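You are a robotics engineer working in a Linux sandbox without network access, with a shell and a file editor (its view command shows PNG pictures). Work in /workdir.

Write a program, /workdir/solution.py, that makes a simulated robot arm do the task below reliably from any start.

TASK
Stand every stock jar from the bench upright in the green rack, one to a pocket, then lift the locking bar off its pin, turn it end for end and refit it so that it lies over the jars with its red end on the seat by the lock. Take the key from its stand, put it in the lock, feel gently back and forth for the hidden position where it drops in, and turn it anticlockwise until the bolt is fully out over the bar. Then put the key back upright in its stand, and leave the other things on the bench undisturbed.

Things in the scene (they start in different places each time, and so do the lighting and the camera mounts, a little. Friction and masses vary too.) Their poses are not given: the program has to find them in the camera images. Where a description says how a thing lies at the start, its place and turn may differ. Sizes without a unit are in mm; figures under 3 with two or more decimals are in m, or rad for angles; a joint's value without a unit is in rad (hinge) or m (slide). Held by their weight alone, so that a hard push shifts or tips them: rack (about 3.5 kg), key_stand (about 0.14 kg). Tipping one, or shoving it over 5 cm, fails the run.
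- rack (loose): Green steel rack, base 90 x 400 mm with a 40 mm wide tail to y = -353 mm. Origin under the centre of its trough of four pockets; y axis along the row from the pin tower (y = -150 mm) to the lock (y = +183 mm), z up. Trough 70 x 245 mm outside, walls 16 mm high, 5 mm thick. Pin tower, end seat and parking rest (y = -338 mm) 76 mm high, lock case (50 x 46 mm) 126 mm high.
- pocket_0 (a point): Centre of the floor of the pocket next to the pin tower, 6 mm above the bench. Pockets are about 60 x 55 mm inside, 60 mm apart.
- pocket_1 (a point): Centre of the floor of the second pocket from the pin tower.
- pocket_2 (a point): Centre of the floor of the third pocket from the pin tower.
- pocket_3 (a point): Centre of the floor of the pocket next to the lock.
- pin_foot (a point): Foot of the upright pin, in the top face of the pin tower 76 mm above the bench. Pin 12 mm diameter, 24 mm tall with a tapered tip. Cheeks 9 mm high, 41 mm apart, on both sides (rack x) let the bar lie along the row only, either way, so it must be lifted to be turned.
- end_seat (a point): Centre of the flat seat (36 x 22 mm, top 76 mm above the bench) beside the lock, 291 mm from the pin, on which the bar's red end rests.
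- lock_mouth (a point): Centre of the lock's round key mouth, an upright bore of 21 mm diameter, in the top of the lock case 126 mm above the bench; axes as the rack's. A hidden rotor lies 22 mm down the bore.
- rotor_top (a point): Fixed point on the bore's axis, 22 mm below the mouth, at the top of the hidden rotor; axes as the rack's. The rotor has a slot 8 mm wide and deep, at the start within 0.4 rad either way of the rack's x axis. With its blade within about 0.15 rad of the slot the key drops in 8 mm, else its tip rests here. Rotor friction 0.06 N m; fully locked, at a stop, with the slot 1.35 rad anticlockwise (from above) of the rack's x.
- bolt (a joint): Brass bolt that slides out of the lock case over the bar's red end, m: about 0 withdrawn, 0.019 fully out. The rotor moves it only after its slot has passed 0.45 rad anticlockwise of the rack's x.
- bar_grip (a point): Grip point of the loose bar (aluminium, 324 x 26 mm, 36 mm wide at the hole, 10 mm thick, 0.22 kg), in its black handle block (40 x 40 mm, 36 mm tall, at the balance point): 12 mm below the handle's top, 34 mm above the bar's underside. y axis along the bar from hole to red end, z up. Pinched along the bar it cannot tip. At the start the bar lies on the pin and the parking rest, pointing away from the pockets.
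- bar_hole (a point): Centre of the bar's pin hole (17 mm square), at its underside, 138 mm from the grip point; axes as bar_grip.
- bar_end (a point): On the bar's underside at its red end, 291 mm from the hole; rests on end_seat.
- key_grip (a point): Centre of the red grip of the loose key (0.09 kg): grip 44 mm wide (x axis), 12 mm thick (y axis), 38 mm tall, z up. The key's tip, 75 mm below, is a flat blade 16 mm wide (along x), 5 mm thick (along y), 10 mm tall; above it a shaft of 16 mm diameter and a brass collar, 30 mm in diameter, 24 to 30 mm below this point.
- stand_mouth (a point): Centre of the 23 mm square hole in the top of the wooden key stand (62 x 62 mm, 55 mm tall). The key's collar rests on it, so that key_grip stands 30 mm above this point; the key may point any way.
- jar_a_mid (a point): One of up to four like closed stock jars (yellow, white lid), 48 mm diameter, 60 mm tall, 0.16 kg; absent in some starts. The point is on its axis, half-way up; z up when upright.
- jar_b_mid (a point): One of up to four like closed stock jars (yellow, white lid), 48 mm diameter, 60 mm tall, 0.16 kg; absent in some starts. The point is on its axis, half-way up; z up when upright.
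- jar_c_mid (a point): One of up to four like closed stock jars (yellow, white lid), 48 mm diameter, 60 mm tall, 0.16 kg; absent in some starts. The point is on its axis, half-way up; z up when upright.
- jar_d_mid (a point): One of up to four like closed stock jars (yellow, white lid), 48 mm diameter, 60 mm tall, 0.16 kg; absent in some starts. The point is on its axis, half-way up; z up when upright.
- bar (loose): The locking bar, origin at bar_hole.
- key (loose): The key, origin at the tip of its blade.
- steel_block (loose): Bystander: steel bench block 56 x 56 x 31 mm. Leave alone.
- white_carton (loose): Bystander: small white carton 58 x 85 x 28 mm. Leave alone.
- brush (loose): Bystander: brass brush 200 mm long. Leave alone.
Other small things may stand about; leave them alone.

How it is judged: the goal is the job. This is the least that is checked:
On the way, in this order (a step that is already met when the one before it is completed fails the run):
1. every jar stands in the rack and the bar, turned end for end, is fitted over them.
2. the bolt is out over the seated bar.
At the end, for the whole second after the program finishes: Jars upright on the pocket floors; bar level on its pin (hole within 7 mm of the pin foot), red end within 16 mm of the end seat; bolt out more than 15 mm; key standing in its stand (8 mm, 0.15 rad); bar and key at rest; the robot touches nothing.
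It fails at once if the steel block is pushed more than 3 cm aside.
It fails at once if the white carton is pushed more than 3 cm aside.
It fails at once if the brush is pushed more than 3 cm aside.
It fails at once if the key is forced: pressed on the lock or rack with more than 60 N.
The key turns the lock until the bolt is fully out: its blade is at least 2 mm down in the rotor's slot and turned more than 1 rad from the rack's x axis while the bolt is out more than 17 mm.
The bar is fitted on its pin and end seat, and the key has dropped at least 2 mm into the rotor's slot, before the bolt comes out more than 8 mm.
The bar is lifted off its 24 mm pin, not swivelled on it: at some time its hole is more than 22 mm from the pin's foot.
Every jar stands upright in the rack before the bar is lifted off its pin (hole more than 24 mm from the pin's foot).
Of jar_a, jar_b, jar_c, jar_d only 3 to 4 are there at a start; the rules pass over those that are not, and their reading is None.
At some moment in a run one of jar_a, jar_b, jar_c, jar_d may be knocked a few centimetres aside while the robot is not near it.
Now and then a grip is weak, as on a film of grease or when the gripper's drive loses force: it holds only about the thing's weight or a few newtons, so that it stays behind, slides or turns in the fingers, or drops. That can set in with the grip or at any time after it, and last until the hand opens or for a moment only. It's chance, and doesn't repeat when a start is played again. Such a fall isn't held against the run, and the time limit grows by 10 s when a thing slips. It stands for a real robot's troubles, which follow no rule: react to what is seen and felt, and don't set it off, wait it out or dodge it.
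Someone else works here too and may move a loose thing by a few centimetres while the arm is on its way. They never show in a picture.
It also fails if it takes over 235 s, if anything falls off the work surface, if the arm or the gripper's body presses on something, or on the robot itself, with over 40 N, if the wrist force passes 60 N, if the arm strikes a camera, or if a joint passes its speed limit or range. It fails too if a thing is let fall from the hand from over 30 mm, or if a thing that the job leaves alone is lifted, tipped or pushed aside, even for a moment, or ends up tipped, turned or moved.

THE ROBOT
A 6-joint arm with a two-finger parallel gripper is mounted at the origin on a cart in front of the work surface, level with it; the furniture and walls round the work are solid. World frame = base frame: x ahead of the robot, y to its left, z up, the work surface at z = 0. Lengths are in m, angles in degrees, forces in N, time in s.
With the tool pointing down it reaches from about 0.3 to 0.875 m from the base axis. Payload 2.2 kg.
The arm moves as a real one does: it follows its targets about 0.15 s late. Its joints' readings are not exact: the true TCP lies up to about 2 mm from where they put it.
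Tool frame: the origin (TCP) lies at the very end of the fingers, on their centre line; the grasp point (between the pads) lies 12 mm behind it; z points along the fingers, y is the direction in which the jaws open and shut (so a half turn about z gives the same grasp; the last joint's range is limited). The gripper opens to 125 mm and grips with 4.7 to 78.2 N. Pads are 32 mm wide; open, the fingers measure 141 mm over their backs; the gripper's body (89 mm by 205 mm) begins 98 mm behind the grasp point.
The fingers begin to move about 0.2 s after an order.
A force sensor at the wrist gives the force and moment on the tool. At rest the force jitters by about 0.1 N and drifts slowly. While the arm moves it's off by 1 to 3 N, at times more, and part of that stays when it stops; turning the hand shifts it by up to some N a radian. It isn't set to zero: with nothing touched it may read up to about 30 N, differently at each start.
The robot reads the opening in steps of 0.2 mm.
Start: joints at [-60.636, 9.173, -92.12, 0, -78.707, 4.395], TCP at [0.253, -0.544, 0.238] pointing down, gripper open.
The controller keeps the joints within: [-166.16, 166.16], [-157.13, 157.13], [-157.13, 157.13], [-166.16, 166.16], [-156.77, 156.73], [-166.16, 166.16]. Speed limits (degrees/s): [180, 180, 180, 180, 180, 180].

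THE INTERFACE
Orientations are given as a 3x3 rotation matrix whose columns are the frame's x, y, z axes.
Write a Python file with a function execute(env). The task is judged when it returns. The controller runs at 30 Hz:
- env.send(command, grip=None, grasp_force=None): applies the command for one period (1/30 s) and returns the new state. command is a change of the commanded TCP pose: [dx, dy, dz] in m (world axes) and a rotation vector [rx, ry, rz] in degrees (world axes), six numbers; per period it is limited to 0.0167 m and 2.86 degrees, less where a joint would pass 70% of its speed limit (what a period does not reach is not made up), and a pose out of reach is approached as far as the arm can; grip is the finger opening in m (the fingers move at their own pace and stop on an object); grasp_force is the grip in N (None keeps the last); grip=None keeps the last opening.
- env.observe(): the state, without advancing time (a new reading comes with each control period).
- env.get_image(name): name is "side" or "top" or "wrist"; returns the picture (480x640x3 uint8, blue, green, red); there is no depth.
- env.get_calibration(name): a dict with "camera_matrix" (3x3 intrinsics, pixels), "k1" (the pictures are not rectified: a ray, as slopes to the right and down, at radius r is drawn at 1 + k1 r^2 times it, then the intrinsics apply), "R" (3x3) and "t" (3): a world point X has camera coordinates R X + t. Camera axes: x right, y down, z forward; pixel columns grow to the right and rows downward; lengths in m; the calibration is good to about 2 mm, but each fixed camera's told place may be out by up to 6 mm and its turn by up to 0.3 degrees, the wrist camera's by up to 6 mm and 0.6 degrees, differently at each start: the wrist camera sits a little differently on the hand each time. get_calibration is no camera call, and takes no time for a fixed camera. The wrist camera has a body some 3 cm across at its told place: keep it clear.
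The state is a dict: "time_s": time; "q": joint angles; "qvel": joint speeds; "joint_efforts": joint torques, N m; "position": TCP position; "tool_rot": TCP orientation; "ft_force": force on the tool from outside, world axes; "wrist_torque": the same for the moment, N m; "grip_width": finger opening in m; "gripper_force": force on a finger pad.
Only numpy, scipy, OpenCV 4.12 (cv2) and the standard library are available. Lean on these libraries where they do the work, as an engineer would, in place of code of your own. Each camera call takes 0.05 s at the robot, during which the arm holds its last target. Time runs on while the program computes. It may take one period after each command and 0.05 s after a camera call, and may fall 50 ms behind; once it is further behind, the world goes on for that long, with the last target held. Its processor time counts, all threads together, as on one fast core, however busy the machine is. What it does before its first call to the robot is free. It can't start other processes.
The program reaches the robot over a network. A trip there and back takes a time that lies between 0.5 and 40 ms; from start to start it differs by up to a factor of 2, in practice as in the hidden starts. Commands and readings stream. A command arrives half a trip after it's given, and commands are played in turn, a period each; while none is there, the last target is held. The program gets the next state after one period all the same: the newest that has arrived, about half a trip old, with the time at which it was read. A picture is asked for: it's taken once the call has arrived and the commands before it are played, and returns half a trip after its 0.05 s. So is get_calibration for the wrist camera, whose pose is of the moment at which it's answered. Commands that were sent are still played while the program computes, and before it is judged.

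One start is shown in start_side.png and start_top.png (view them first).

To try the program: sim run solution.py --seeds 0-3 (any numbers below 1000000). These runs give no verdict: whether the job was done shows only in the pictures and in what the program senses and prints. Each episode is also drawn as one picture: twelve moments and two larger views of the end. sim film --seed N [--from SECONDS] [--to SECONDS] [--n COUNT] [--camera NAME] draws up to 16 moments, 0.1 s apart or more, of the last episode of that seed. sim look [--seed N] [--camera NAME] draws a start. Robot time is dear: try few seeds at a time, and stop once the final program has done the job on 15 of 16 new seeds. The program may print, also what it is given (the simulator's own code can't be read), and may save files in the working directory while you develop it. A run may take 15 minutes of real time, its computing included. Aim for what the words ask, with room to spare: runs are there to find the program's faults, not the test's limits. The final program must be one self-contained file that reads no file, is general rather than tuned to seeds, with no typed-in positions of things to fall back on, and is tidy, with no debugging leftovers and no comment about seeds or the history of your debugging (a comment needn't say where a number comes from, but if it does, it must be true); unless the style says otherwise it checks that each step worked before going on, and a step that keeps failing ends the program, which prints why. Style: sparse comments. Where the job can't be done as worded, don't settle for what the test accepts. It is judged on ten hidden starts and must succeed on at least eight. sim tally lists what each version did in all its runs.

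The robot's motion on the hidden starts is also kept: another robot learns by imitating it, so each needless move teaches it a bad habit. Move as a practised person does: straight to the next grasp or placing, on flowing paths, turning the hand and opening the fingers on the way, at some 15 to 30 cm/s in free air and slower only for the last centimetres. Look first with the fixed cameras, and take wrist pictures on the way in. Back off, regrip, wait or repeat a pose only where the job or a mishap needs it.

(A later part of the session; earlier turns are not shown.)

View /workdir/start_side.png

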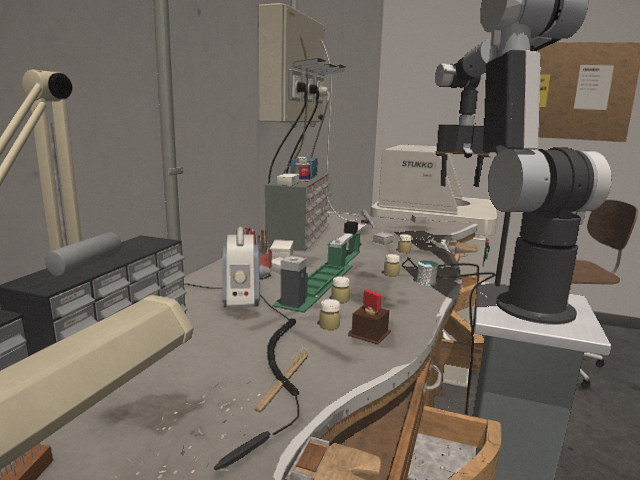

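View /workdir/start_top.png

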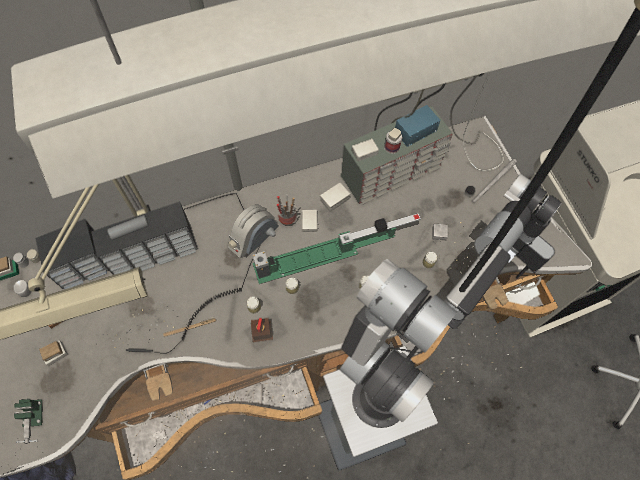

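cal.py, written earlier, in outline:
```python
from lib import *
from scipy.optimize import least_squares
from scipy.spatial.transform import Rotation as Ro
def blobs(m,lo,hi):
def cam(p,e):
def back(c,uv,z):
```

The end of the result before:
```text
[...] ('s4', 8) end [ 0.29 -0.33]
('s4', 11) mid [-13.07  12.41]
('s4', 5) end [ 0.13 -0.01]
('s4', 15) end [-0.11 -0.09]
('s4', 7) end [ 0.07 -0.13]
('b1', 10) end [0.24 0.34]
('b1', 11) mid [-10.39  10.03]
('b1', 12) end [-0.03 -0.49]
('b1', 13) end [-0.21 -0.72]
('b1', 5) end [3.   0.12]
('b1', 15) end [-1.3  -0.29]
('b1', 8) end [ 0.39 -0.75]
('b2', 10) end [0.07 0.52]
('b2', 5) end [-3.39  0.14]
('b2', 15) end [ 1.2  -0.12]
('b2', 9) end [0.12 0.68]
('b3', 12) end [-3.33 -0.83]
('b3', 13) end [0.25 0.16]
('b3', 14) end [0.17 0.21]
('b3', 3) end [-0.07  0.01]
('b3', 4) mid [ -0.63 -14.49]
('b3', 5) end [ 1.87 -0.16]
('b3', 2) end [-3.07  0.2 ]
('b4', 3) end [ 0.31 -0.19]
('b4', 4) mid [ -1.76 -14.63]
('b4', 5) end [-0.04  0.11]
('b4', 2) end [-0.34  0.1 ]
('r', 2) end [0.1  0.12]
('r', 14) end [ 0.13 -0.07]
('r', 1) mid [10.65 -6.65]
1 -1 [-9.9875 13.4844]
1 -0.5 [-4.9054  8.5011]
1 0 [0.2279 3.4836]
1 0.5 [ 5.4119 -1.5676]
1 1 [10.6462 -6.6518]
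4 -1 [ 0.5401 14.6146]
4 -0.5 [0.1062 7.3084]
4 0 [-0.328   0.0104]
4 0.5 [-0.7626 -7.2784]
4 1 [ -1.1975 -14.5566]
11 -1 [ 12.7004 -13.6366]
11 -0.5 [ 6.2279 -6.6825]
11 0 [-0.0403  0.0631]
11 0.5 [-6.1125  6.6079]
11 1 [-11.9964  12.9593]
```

```bash
cd /workdir; cat > meas.py <<'E'
from cal import *
X=r.x[6:].reshape(-1,3); L=X[:4].mean(0); d=(X[4]+X[5]-X[6]-X[7])[:2]; d2=(L-(X[6]+X[7])/2)[:2]; print(np.degrees(np.arctan2(-d[0],d[1])),np.degrees(np.arctan2(-d2[0],d2[1])))
d=d2/np.linalg.norm(d2); Rr=np.array([[d[1],d[0],0],[-d[0],d[1],0],[0,0,1]]); O=np.r_[L[:2]-.183*d,0]
print((X-O)@Rr*1000)
def ortho(i,z,x,y,res=.00025):
    xs=np.arange(x[1],x[0],-res*1000); ys=np.arange(y[1],y[0],-res*1000); Y,Xg=np.meshgrid(ys,xs)
    uv=proj(cam(pics[i],e),np.stack([Xg,Y,Xg*0+z],-1)/1000@Rr.T+O).astype(np.float32)
    im=cv2.remap(pics[i]['im'],uv[...,0],uv[...,1],cv2.INTER_CUBIC)
    for v in range(-600,600,10):
        if y[0]<v<y[1]:
            u=int((y[1]-v)/res/1000); cv2.line(im,(u,0),(u,im.shape[0] if v%50==0 else 12),(255,0,255),1); cv2.putText(im,str(v),(u-12,24),0,.35,(255,0,0))
        if x[0]<v<x[1]:
            u=int((x[1]-v)/res/1000); cv2.line(im,(0,u),(im.shape[1] if v==0 else 12,u),(255,0,255),1); cv2.putText(im,str(v),(14,u+3),0,.35,(255,0,0))
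    return im
if __name__=='__main__':
  cv2.imwrite('v0.png',np.vstack([ortho(10,126,(-45,45),(-210,240)),ortho(12,6,(-55,55),(-210,240)),ortho(13,6,(-55,55),(-210,240)),ortho(10,76,(-45,45),(-210,240))]))
  cv2.imwrite('v1.png',np.vstack([ortho(14,86,(-45,45),(-480,-100)),ortho(2,86,(-45,45),(-480,-100)),ortho(3,122,(-45,45),(-480,-100)),ortho(3,86,(-45,45),(-480,-100))]))
  cv2.imwrite('v2.png',np.vstack([cv2.resize(pics[i]['im'][230:410,100:540],None,fx=4,fy=4,interpolation=cv2.INTER_CUBIC) for i in (0,9)]))
E
python3 meas.py
```

View /workdir/v0.png

View /workdir/v1.png

View /workdir/v2.png

```text
-2.753965497305526 -2.70571679628978
[[  20.1768  201.1073  127.0099]
 [  19.9752  164.9616  127.0375]
 [ -20.0797  201.0044  126.9406]
 [ -20.0723  164.9267  127.0108]
 [  38.4173  114.7351    8.4664]
 [ -37.9234  114.777     8.4026]
 [  37.1871 -178.6449    8.7279]
 [ -37.1871 -178.4481    7.3125]
 [  -0.0655 -438.9758   87.4225]]
```

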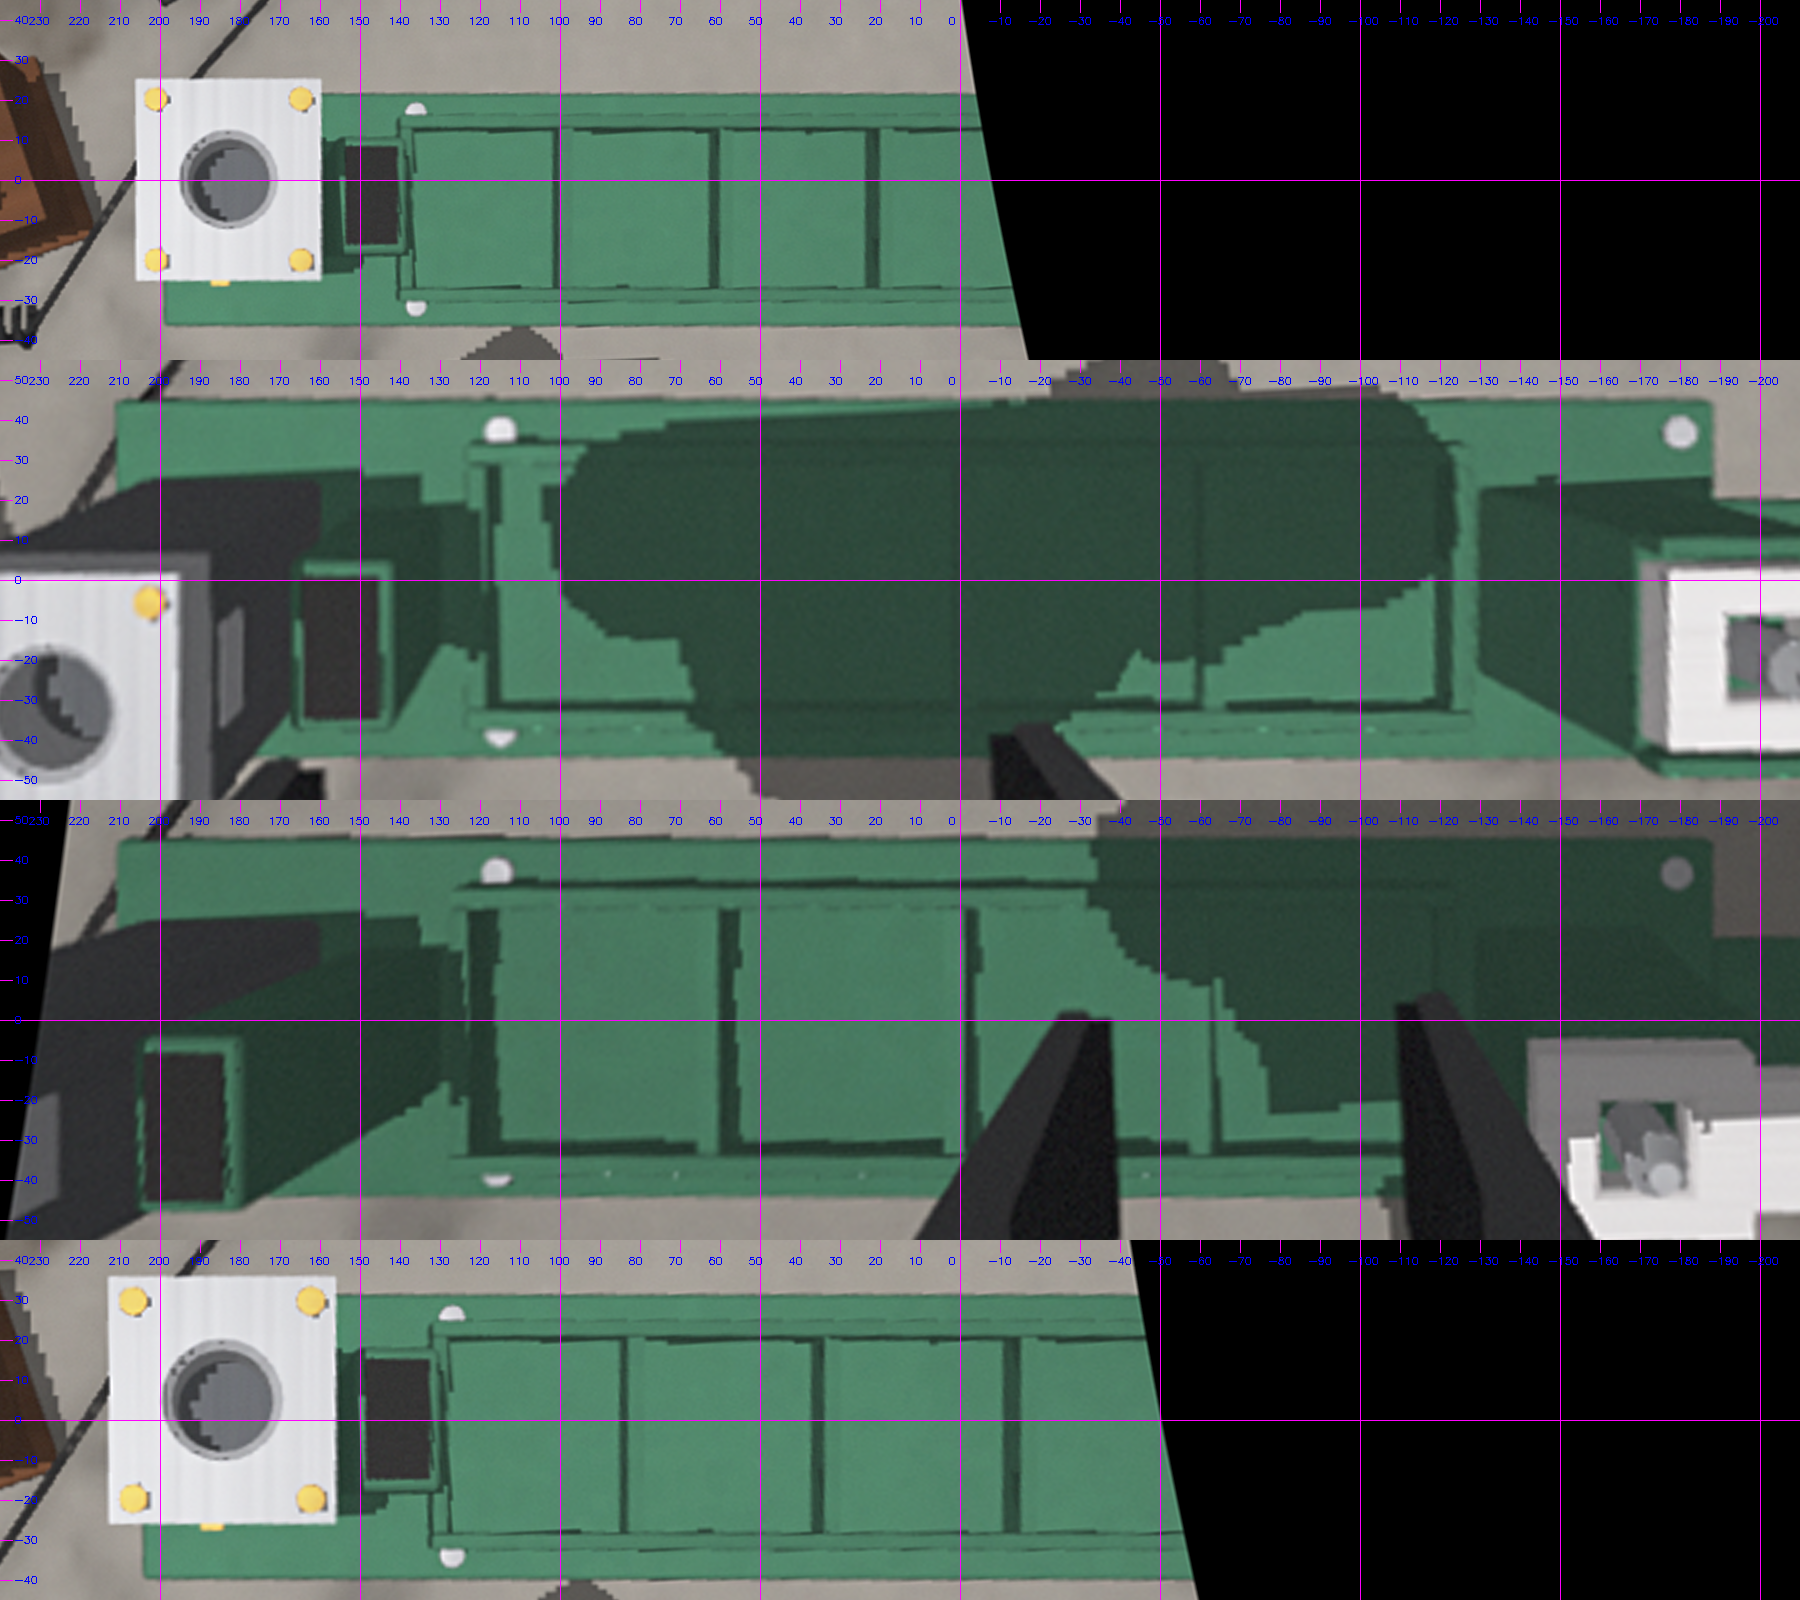

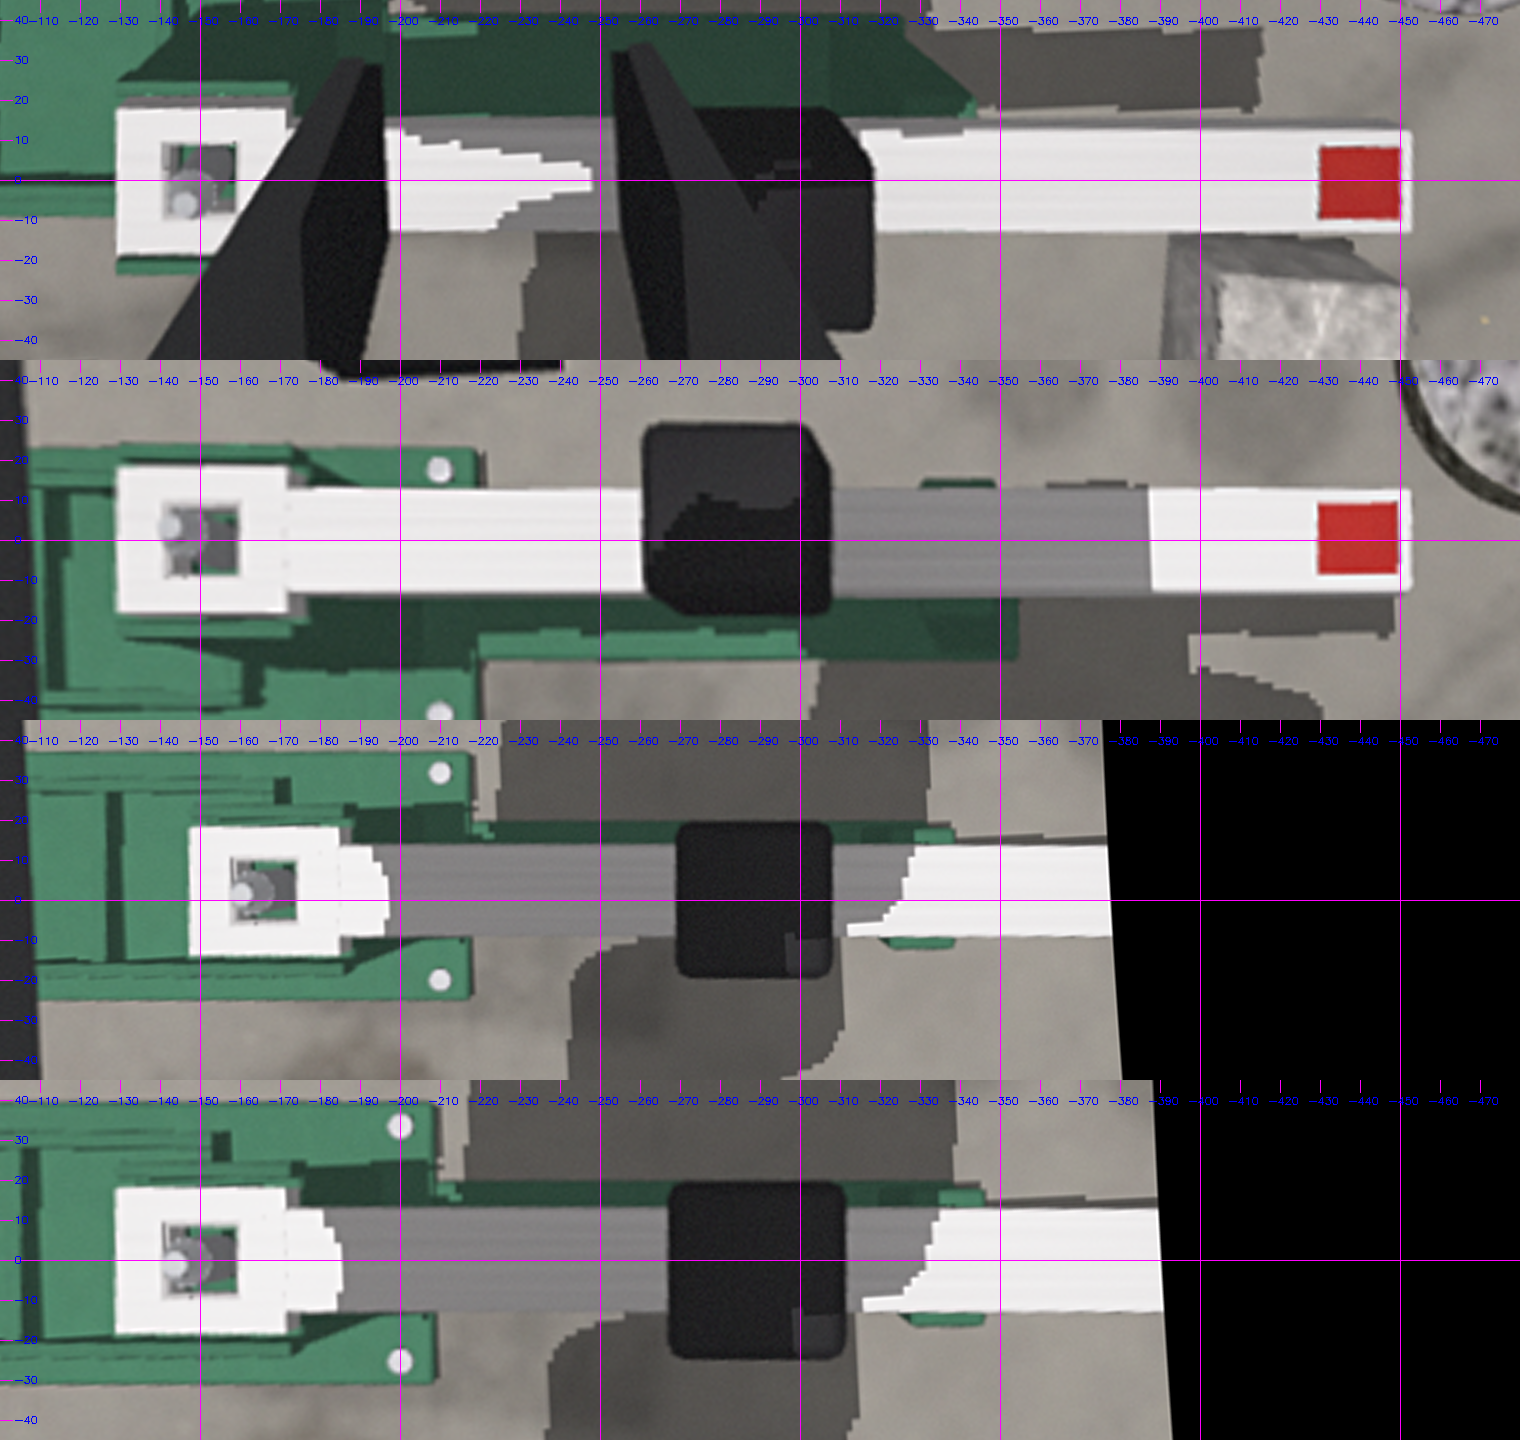

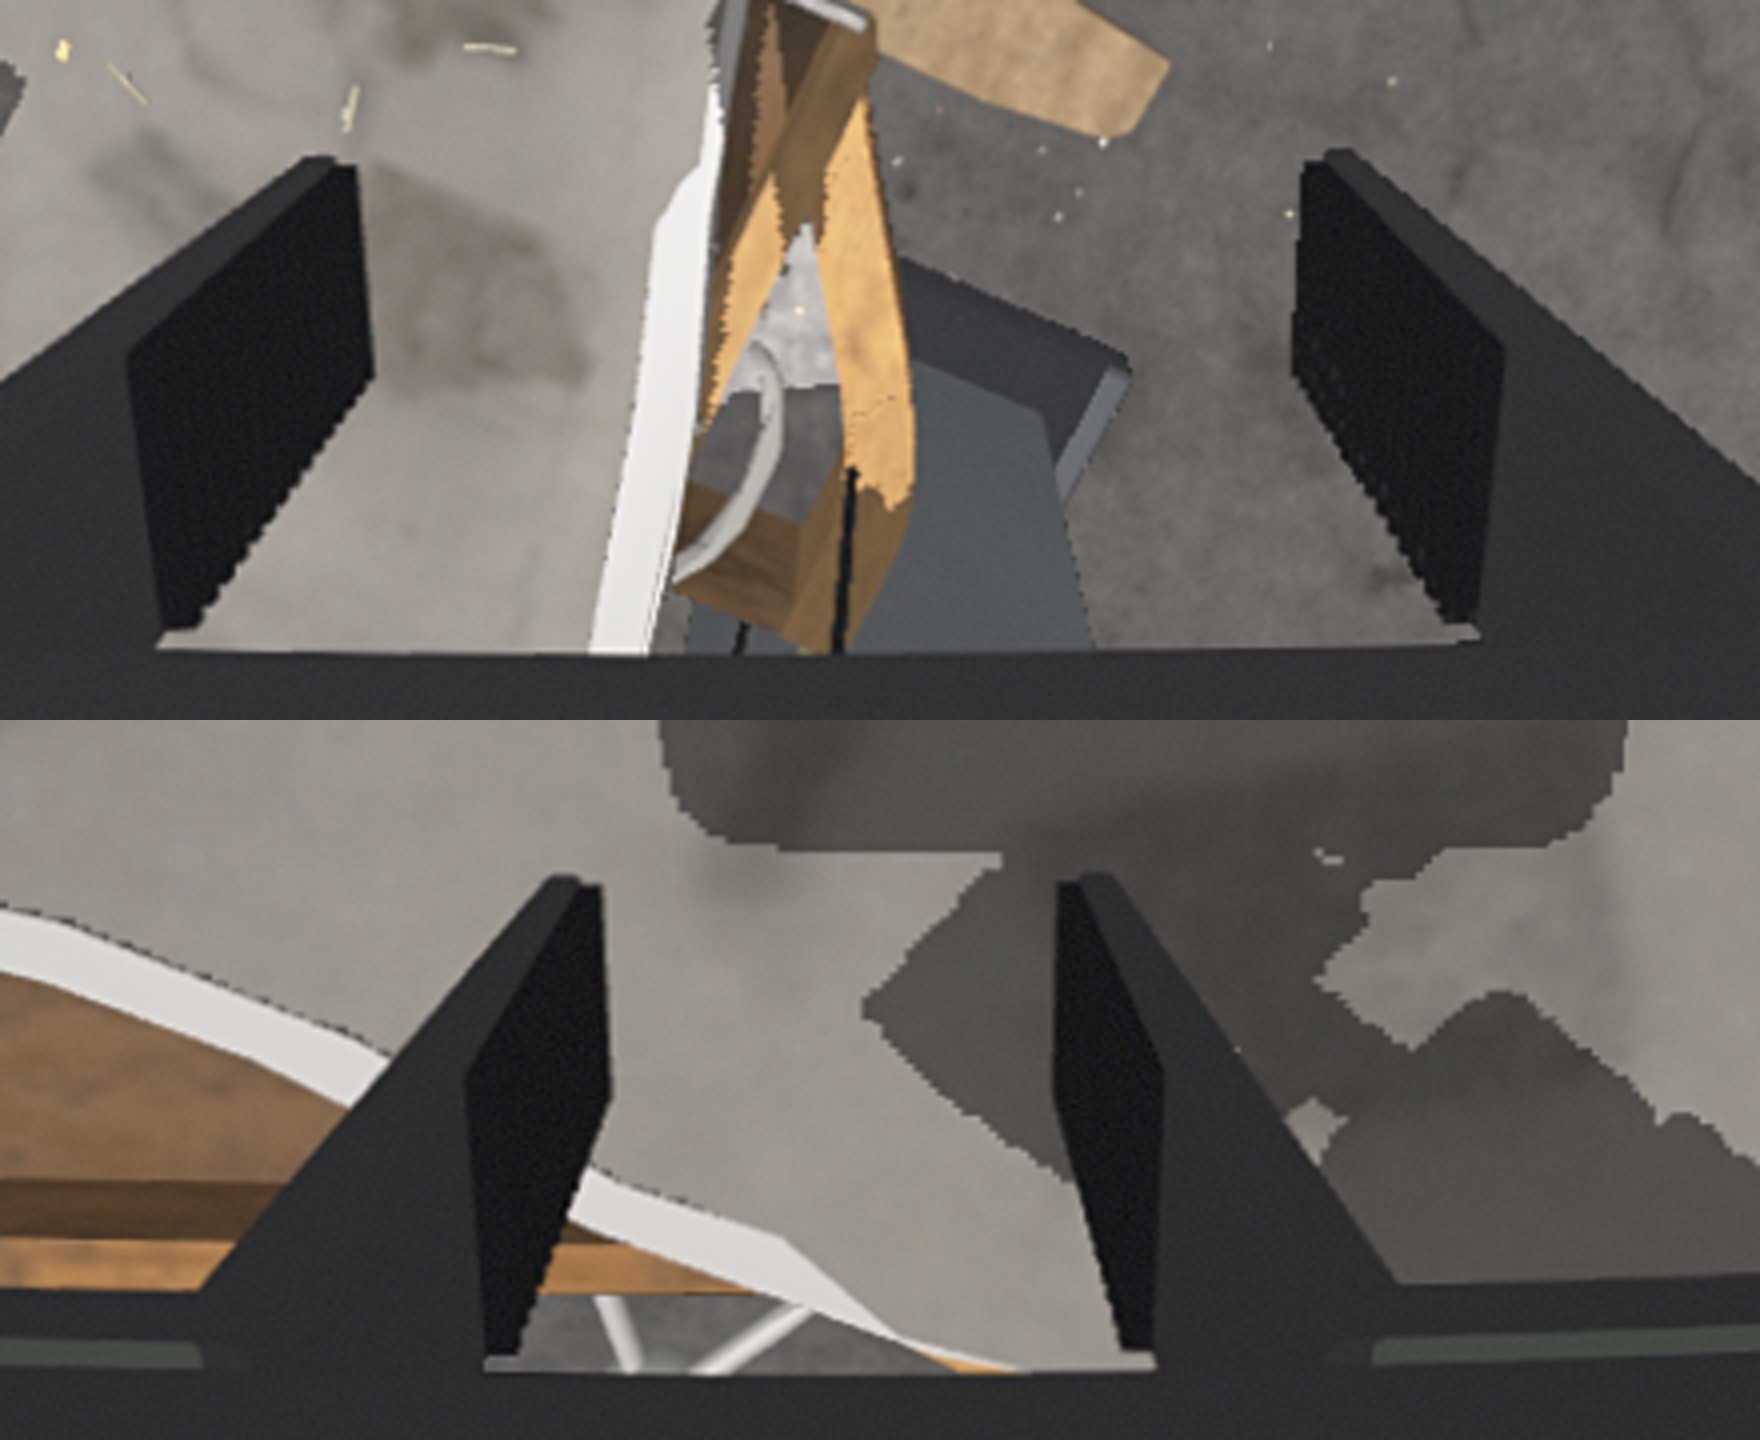

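```bash
cd /workdir; cat > meas2.py <<'E'
from cal import *
def crop(i,u,v,r=60): 
    return cv2.resize(cv2.getRectSubPix(pics[i]['im'],(2*r,2*r),(u,v)),None,fx=5,fy=5,interpolation=cv2.INTER_CUBIC)
L=[crop(6,477,240),crop(3,500,80),crop(5,440,115),crop(10,590,285),crop(9,585,182),crop(16,328,118),crop(10,175,95,60),crop(8,240,222),crop(12,95,215)]
cv2.imwrite('v0.png',np.vstack([np.hstack(L[i:i+3]) for i in (0,3,6)]))
im=pics[10]['im'].astype(float); print(im[200:230,20:50].std((0,1)))
E
python3 meas2.py
```

View /workdir/v0.png

```text
[53.5003 57.0928 59.5339]
```

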